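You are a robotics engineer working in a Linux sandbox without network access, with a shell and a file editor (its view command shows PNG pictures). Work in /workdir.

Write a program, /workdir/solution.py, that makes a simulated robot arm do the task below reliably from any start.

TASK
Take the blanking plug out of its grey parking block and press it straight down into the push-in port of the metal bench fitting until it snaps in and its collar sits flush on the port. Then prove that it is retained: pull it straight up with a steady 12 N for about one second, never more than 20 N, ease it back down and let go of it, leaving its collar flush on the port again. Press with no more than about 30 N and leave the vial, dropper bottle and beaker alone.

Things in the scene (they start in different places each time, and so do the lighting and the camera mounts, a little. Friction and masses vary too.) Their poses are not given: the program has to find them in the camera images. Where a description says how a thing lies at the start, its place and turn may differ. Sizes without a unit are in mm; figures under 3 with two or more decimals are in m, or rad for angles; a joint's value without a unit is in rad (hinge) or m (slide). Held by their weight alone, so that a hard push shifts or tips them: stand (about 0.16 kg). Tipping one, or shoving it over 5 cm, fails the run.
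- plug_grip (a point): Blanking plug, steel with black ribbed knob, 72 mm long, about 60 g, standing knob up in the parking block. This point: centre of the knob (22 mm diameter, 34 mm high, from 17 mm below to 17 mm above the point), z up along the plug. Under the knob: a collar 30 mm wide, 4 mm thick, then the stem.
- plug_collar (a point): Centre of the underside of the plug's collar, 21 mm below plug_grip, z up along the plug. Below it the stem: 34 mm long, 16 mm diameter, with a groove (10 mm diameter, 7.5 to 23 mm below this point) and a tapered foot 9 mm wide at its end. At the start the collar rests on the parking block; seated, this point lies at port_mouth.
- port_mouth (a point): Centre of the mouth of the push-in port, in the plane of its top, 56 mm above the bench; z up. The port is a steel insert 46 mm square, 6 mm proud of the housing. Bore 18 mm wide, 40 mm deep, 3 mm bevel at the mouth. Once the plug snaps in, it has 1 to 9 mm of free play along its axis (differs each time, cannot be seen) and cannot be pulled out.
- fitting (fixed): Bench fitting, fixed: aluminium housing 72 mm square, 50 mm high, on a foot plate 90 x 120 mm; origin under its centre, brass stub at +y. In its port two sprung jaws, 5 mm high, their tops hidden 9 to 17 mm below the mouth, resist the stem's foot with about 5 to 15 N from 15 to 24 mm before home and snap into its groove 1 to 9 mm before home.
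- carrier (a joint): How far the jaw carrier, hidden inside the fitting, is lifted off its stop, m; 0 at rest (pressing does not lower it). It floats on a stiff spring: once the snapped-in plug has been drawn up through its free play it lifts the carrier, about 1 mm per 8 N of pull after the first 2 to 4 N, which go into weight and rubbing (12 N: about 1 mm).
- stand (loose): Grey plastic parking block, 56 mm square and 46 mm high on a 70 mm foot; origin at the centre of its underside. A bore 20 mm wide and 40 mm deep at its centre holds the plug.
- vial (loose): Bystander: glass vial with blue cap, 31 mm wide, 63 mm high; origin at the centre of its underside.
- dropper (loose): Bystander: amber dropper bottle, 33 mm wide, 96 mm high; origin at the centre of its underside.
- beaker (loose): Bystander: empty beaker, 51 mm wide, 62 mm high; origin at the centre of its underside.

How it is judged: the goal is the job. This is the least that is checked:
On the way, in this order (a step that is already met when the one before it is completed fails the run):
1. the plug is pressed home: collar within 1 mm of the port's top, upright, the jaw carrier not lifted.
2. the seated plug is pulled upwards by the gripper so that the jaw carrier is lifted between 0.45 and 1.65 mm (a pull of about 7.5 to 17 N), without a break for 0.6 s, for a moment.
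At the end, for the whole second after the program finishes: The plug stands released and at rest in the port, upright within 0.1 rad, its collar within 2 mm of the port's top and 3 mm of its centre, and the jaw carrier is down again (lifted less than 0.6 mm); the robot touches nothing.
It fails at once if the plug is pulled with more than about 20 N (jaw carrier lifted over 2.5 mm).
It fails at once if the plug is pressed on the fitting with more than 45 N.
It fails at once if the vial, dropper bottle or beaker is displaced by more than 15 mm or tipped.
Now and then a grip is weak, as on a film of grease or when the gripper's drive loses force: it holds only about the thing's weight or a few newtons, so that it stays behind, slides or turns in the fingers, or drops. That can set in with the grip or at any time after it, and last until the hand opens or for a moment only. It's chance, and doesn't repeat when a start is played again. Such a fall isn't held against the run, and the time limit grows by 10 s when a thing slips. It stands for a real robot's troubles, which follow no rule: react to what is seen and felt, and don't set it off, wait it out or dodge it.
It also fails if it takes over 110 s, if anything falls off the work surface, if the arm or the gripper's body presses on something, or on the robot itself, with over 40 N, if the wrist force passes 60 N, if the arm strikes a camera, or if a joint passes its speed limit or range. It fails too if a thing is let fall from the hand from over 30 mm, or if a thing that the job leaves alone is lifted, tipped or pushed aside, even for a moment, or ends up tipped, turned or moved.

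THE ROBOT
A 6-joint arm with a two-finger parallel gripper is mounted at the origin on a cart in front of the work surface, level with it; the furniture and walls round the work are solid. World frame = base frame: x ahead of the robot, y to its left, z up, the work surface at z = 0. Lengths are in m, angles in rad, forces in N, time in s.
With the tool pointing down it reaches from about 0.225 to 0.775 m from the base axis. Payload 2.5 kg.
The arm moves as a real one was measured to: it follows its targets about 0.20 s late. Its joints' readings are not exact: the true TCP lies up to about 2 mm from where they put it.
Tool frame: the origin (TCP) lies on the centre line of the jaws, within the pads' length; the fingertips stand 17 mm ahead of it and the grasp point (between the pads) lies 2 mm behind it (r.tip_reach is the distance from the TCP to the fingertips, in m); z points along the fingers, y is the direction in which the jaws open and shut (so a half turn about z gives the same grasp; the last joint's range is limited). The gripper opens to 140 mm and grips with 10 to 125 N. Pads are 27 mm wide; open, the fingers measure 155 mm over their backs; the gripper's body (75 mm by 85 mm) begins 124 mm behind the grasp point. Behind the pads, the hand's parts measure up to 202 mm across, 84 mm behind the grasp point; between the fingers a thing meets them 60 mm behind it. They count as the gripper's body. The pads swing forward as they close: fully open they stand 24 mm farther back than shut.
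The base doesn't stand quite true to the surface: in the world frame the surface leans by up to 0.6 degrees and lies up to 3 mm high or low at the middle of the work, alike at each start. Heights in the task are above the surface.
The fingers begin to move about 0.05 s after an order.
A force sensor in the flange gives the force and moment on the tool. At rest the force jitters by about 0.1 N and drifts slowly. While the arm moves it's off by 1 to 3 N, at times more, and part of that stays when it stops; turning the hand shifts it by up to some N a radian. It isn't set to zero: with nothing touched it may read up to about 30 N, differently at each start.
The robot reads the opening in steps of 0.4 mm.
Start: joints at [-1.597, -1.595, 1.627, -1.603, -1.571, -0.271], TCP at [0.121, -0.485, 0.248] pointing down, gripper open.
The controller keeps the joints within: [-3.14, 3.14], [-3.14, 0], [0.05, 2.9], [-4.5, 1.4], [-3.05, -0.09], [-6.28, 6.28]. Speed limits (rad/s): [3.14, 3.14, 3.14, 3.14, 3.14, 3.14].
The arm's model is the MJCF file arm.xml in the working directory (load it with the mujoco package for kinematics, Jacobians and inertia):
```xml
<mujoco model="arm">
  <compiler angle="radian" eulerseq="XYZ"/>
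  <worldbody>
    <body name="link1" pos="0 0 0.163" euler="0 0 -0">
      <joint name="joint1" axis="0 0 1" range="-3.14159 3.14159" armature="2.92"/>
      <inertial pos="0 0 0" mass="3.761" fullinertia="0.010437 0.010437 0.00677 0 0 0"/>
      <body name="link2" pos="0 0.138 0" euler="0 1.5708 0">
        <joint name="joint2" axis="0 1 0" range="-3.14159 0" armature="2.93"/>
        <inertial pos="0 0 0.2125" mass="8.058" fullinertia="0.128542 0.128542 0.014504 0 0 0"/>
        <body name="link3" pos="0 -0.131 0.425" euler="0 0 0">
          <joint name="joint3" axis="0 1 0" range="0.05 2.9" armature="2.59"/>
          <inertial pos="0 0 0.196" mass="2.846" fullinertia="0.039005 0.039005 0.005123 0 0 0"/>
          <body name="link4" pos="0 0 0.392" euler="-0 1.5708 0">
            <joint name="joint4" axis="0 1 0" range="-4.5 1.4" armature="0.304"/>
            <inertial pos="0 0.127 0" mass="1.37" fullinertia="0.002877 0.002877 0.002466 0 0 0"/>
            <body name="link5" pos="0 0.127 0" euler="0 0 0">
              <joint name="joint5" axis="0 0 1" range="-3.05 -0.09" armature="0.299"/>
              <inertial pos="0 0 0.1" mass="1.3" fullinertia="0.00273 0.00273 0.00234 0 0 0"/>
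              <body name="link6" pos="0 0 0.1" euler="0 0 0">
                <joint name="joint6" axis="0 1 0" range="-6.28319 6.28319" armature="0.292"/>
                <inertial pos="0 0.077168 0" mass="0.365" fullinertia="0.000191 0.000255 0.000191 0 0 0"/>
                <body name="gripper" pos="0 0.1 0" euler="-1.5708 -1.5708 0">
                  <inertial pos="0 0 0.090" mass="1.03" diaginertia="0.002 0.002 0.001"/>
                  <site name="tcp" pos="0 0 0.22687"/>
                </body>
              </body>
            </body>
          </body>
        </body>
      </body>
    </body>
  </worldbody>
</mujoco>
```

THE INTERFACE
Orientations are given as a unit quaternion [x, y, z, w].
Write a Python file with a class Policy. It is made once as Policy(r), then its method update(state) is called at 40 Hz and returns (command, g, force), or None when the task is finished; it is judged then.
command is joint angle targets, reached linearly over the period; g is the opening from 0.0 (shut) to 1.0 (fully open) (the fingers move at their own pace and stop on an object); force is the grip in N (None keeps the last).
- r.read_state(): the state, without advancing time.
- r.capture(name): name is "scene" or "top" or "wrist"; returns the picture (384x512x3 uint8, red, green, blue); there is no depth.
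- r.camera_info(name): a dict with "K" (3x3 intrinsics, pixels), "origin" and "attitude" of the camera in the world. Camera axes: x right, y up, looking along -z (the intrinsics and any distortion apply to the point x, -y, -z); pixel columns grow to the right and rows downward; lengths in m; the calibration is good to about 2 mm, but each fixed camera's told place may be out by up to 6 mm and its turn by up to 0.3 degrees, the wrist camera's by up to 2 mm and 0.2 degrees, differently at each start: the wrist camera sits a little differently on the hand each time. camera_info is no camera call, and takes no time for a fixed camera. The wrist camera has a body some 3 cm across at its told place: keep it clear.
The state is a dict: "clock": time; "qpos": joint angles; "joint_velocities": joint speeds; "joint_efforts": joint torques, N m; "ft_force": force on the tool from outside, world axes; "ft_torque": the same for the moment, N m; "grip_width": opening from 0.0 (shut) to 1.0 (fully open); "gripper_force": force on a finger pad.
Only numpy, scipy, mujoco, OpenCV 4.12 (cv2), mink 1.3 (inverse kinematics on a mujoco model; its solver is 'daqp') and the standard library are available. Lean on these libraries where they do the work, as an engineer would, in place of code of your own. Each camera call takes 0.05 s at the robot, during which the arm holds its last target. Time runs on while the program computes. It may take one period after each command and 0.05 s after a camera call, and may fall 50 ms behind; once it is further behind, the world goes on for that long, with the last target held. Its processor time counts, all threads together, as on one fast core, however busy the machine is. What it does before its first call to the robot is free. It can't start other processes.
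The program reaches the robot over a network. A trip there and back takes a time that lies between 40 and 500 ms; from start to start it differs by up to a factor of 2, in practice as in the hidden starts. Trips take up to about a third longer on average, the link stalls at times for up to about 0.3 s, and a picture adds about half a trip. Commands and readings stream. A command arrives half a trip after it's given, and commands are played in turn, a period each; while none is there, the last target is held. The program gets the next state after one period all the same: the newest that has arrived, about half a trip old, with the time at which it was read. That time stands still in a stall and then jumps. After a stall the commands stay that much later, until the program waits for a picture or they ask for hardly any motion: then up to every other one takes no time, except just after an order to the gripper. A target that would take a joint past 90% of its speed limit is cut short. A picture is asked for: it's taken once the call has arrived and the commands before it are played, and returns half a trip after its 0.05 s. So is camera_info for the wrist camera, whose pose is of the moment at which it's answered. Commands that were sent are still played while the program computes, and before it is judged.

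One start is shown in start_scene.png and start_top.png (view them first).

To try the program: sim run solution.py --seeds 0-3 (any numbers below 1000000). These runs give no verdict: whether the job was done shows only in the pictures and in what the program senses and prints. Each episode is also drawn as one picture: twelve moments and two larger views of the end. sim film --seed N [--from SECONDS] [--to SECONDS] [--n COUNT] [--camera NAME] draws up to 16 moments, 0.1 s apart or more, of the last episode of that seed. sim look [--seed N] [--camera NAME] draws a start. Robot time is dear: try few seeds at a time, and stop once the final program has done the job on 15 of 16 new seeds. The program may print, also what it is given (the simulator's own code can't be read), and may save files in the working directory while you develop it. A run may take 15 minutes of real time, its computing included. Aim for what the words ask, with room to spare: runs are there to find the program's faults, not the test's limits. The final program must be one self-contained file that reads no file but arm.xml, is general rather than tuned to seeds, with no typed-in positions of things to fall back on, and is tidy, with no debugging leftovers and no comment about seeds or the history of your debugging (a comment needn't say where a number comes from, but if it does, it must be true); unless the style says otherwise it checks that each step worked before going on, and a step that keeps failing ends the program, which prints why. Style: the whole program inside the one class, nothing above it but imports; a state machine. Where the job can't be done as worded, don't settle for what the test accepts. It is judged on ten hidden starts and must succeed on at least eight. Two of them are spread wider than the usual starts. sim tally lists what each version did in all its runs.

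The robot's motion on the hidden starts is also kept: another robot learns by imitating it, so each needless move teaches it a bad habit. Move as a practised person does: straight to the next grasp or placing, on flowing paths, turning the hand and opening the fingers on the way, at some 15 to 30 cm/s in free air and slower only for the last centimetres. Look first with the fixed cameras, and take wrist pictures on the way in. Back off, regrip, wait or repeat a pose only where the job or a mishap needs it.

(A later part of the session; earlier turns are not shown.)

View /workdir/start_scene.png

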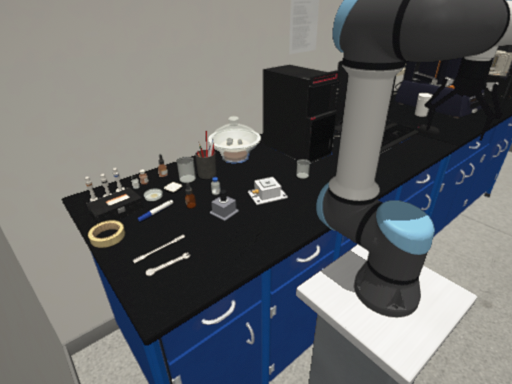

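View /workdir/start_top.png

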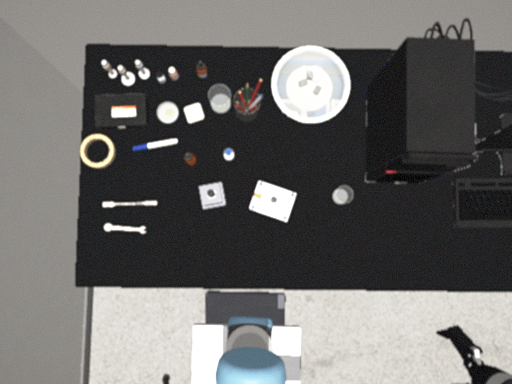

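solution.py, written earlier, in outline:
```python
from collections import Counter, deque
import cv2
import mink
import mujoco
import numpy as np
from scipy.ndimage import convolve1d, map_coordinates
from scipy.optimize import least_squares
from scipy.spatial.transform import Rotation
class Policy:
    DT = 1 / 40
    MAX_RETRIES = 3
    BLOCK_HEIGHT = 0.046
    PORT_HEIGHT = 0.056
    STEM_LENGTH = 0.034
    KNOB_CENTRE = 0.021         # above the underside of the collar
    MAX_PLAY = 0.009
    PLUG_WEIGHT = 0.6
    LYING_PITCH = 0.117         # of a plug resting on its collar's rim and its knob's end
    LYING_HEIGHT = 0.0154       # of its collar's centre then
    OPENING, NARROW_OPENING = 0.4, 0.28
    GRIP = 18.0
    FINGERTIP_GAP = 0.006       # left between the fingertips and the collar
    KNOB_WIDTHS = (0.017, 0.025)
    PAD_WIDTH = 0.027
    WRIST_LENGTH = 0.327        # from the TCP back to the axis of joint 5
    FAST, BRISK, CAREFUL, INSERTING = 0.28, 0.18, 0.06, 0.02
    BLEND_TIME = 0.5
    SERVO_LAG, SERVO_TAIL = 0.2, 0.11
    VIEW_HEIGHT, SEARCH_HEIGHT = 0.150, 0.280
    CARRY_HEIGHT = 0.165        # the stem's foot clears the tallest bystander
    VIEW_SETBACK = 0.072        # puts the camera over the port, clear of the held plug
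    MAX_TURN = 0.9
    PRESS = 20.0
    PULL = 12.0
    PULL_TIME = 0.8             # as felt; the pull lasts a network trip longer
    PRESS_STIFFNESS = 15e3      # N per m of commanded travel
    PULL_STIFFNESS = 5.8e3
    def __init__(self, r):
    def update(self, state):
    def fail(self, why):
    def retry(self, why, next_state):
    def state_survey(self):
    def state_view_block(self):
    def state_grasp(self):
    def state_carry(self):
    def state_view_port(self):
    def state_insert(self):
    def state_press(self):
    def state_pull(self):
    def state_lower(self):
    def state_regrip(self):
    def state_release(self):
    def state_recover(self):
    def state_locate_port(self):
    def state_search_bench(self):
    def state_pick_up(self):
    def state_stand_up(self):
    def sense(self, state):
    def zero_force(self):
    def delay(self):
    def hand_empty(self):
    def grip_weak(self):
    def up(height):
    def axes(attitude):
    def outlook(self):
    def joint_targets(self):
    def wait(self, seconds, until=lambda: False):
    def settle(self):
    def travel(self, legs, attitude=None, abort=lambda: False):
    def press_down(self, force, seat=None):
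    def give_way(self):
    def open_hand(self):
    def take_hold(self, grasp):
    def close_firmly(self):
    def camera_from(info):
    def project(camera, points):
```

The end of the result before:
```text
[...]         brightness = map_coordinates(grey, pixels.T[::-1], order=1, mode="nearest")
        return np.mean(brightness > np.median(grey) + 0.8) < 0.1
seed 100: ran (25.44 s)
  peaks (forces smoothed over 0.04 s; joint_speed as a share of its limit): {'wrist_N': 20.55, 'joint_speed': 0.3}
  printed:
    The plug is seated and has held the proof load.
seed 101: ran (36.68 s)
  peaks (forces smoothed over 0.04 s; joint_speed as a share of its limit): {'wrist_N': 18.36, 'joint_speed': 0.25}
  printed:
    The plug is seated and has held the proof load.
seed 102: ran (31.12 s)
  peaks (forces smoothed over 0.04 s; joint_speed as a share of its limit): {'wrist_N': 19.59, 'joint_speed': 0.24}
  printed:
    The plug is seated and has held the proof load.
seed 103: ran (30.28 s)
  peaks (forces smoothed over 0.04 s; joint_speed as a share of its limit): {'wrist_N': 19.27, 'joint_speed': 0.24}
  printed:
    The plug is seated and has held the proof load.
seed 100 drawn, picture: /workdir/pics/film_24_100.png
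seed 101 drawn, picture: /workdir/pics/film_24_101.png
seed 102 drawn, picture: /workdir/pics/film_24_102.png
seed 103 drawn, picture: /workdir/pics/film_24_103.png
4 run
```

```bash
cd /workdir; sim run solution.py --seeds 104-109 | grep -v drawn; sim run solution.py --seeds 110-115 | grep -v drawn; python -c "
import cv2,numpy as np,glob
ims=[cv2.imread(glob.glob(f'pics/film_*_{s}.png')[0]) for s in range(100,116)]
c=[np.hstack([i[770:1030,190:450],cv2.resize(i[790:1010,720:1060],(400,260))]) for i in ims]
cv2.imwrite('z.png',np.vstack([np.hstack(c[k:k+3]+[np.zeros_like(c[0])]*(3-len(c[k:k+3]))) for k in range(0,16,3)]))"
```

View /workdir/z.png

```text
seed 104: ran (33.22 s)
  peaks (forces smoothed over 0.04 s; joint_speed as a share of its limit): {'wrist_N': 20.59, 'joint_speed': 0.27}
  printed:
    recover: the plug left the hand; going on with 'view_block'.
    The plug is seated and has held the proof load.
seed 105: ran (32.77 s)
  peaks (forces smoothed over 0.04 s; joint_speed as a share of its limit): {'wrist_N': 19.81, 'joint_speed': 0.25}
  printed:
    The plug is seated and has held the proof load.
seed 106: ran (32.57 s)
  peaks (forces smoothed over 0.04 s; joint_speed as a share of its limit): {'wrist_N': 22.24, 'joint_speed': 0.23}
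  printed:
    recover: the plug left the hand; going on with 'view_block'.
    The plug is seated and has held the proof load.
seed 107: ran (22.38 s)
  peaks (forces smoothed over 0.04 s; joint_speed as a share of its limit): {'wrist_N': 24.78, 'joint_speed': 0.25}
  printed:
    The plug is seated and has held the proof load.
seed 108: ran (24.57 s)
  peaks (forces smoothed over 0.04 s; joint_speed as a share of its limit): {'wrist_N': 19.61, 'joint_speed': 0.27}
  printed:
    The plug is seated and has held the proof load.
seed 109: ran (23.68 s)
  peaks (forces smoothed over 0.04 s; joint_speed as a share of its limit): {'wrist_N': 23.57, 'joint_speed': 0.27}
  printed:
    The plug is seated and has held the proof load.
6 run
seed 110: ran (25.89 s)
  peaks (forces smoothed over 0.04 s; joint_speed as a share of its limit): {'wrist_N': 20.99, 'joint_speed': 0.25}
  printed:
    The plug is seated and has held the proof load.
seed 111: ran (28.71 s)
  peaks (forces smoothed over 0.04 s; joint_speed as a share of its limit): {'wrist_N': 23.0, 'joint_speed': 0.24}
  printed:
    The plug is seated and has held the proof load.
seed 112: ran (29.47 s)
  peaks (forces smoothed over 0.04 s; joint_speed as a share of its limit): {'wrist_N': 22.09, 'joint_speed': 0.28}
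  printed:
    The plug is seated and has held the proof load.
seed 113: ran (28.66 s)
  peaks (forces smoothed over 0.04 s; joint_speed as a share of its limit): {'wrist_N': 21.14, 'joint_speed': 0.27}
  printed:
    The plug is seated and has held the proof load.
seed 114: ran (31.37 s)
  peaks (forces smoothed over 0.04 s; joint_speed as a share of its limit): {'wrist_N': 24.36, 'joint_speed': 0.24}
  printed:
    recover: the plug left the hand; going on with 'view_block'.
    The plug is seated and has held the proof load.
seed 115: ran (31.45 s)
  peaks (forces smoothed over 0.04 s; joint_speed as a share of its limit): {'wrist_N': 19.61, 'joint_speed': 0.26}
  printed:
    The plug is seated and has held the proof load.
6 run
```

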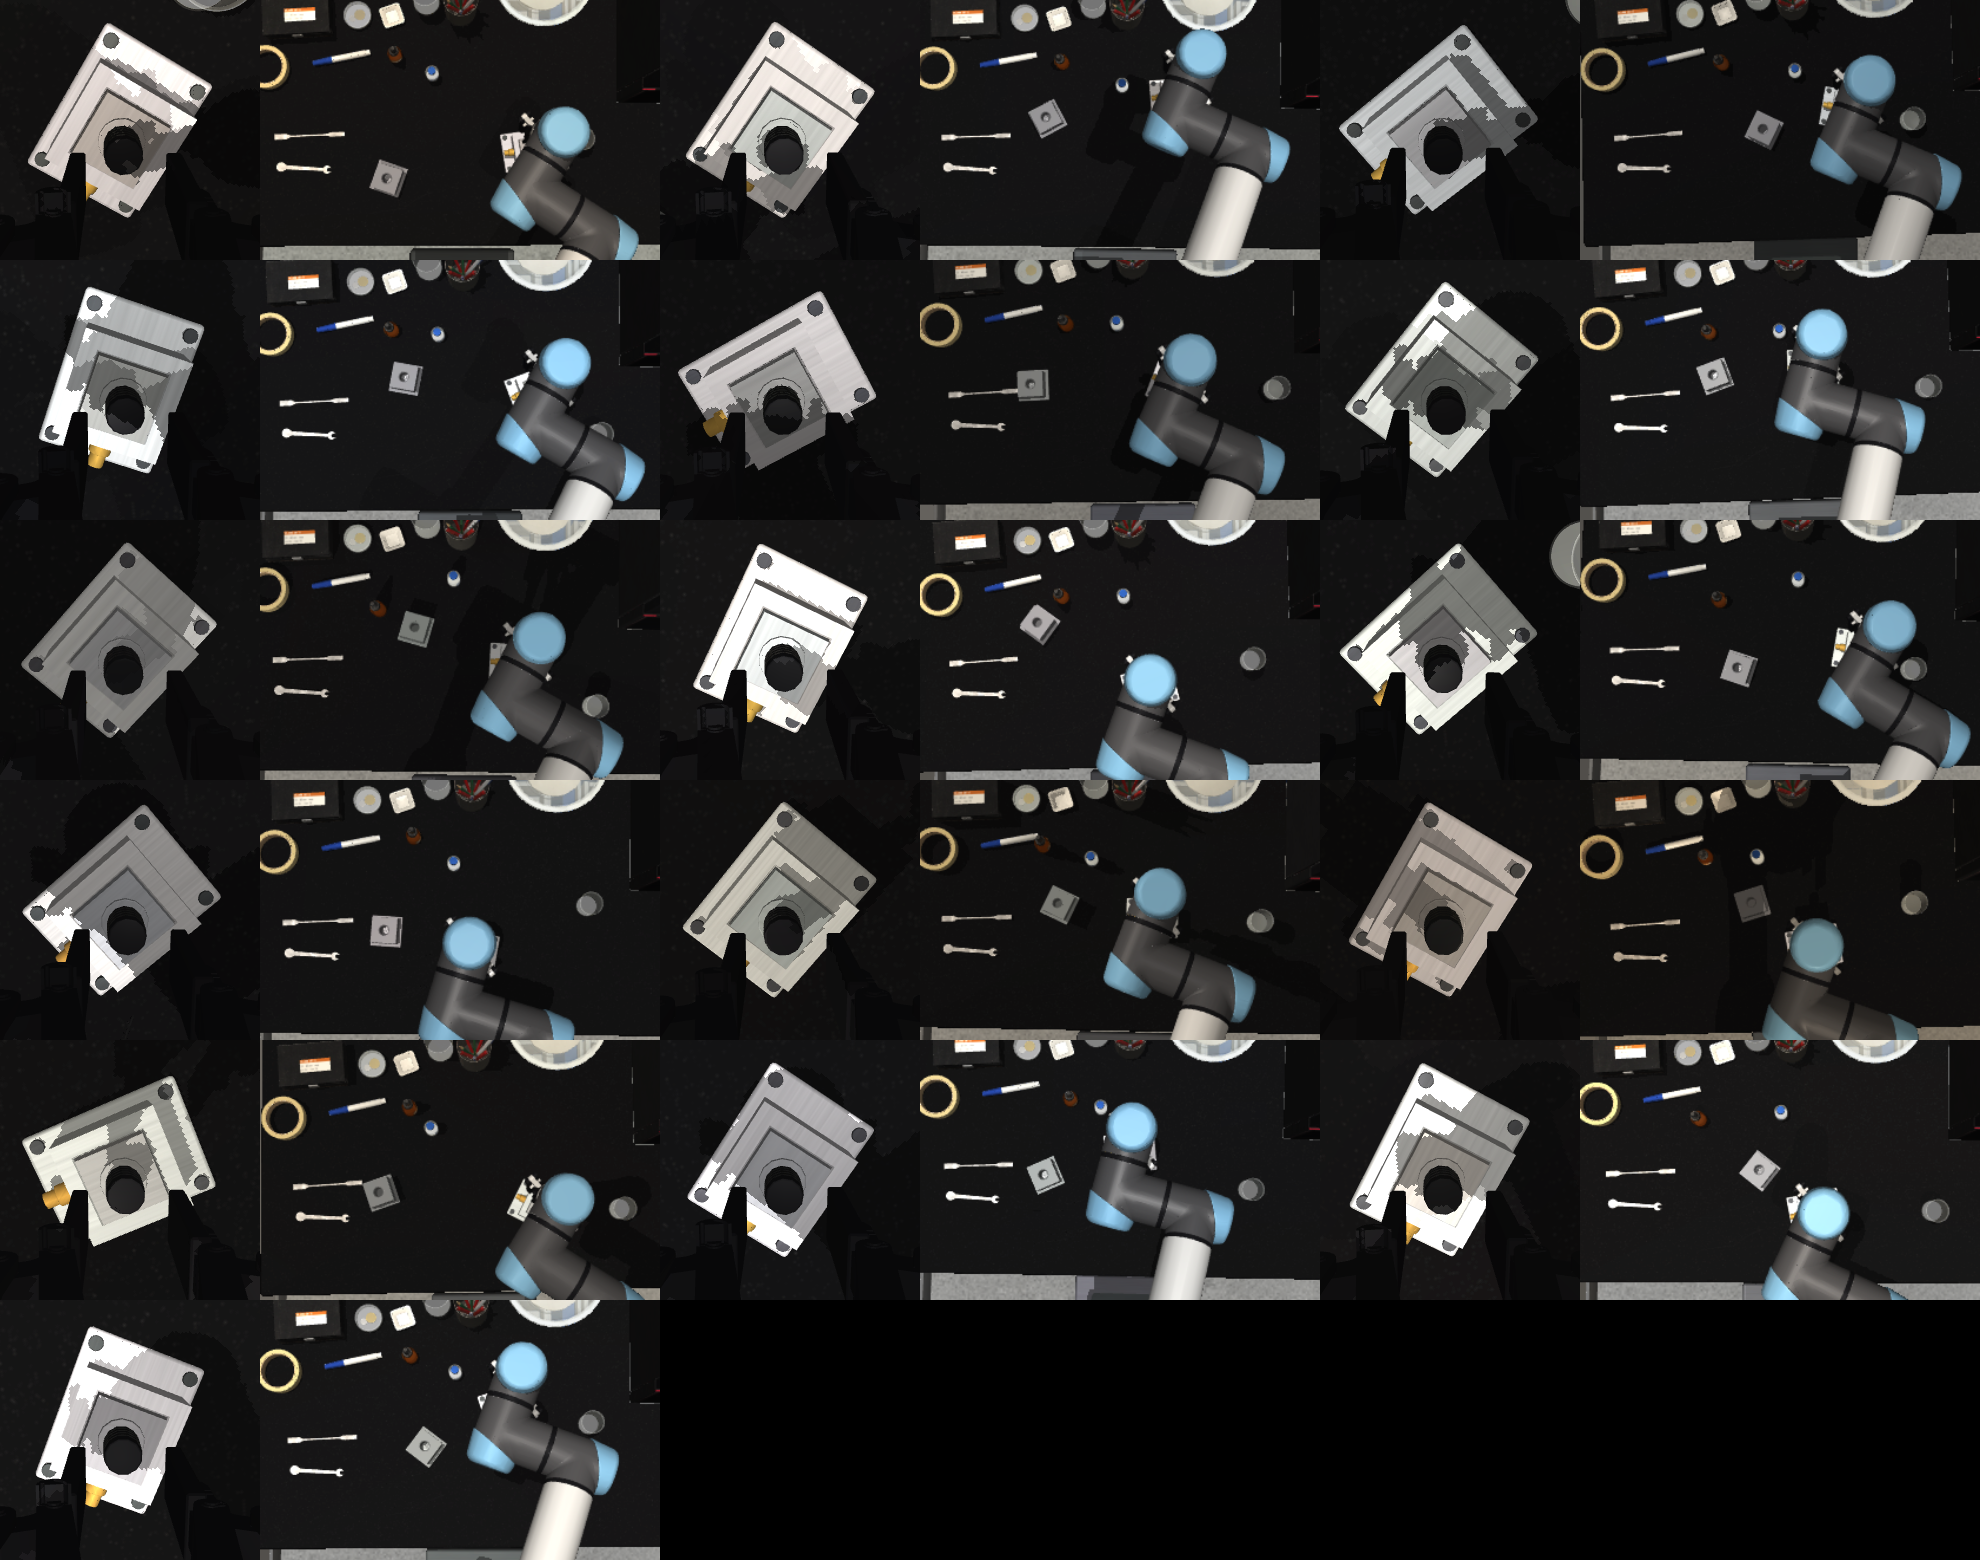

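```bash
cd /workdir; for s in 104 106 114; do sim film --seed $s --from 6.5 --to 12 --n 12 --camera wrist; done; python -c "
import cv2,numpy as np,glob
cv2.imwrite('z.png',np.vstack([cv2.imread(sorted(glob.glob(f'pics/part_*_{s}.png'))[-1]) for s in (104,106,114)]))"
cat > dev/v9.py <<'E'
import sys; sys.path[:0]=['.']
import pickle,numpy as np,types
from solution import Policy
sh,log,v=pickle.load(open('data/r_218688179.pkl','rb')); shots=[x for x in sh if x[3] in('search_port','search_bench')]
r=types.SimpleNamespace(tip_reach=.017)
def cap(n): x=shots.pop(0); r.read_state=lambda:x[2]; return x[1]
r.capture=cap
P=Policy(r); P.__dict__.update({k:v[k] for k in('mount','block','fitting','hand_down','trip')})
st=[l for l in log if l[0]=='carry'][-1]; P.sense(st[1]); P.commanded.update(P.joints); P.target=st[2]; P.attitude=P.hand_down; P.state='recover'; P.steps=P.state_recover(); last=None
s=dict(st[1])
while P.state!='press':
    q,g,f=P.update(s); s.update(qpos=q,clock=s['clock']+.025,grip_width=max(g,.148),gripper_force=19.*(g==0))
    if P.state!=last: print(P.state); last=P.state
print(P.home-v['home'])
E
python dev/v9.py; sim tally | tail -8
```

View /workdir/z.png

```text
picture: /workdir/pics/part_2_104.png
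picture: /workdir/pics/part_3_106.png
picture: /workdir/pics/part_4_114.png
recover: the plug left the hand; going on with 'locate_port'.
locate_port
search_bench
pick_up
stand_up
insert
press
[-1.65421529e-08  2.77657210e-08 -6.94933691e-07]
version 5, dev/logged.py: 4 runs, on seeds 4-7; peak wrist force 23 N, highest fall 0 mm, largest shift of a thing to be left alone 1 mm
version 6, dev/logged.py: 3 runs, on seeds 8-10; peak wrist force 3 N, highest fall 60 mm, largest shift of a thing to be left alone 1 mm
version 7, dev/logged.py: 2 runs, on seeds 8,10; peak wrist force 17 N, highest fall 55 mm, largest shift of a thing to be left alone 1 mm
version 8, dev/logged.py: 1 runs, on seeds 11; peak wrist force 22 N, highest fall 0 mm, largest shift of a thing to be left alone 0 mm
version 9, dev/logged.py: 1 runs, on seeds 12; peak wrist force 24 N, highest fall 4 mm, largest shift of a thing to be left alone 0 mm
version 10, dev/logged.py: 1 runs, on seeds 14; peak wrist force 16 N, highest fall 101 mm, largest shift of a thing to be left alone 0 mm
version 11, dev/logged.py: 1 runs, on seeds 15; peak wrist force 18 N, highest fall 66 mm, largest shift of a thing to be left alone 0 mm
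version 12, solution.py as it stands: 16 runs, on seeds 100-115; peak wrist force 25 N, highest fall 0 mm, largest shift of a thing to be left alone 1 mm
```

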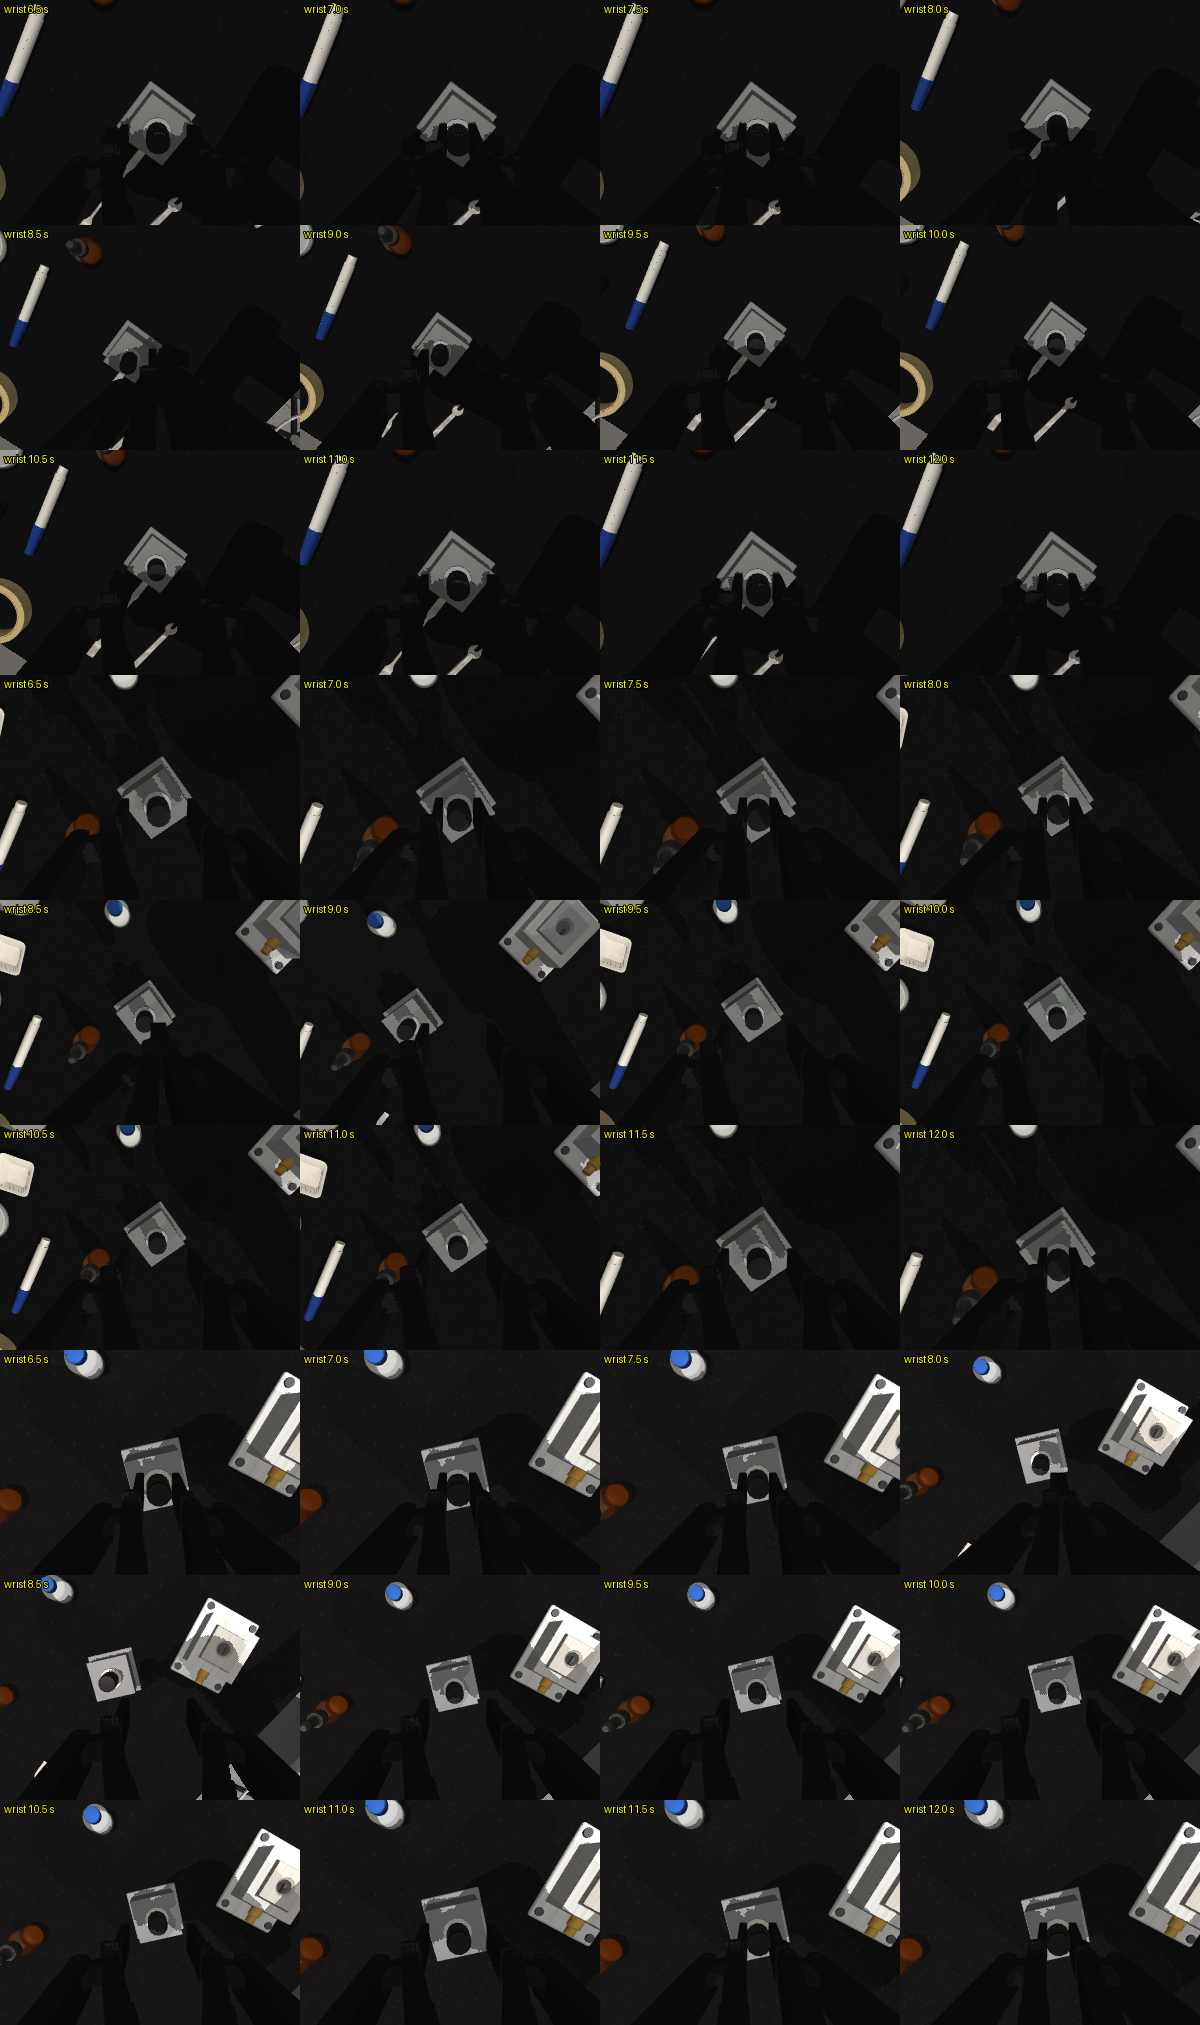

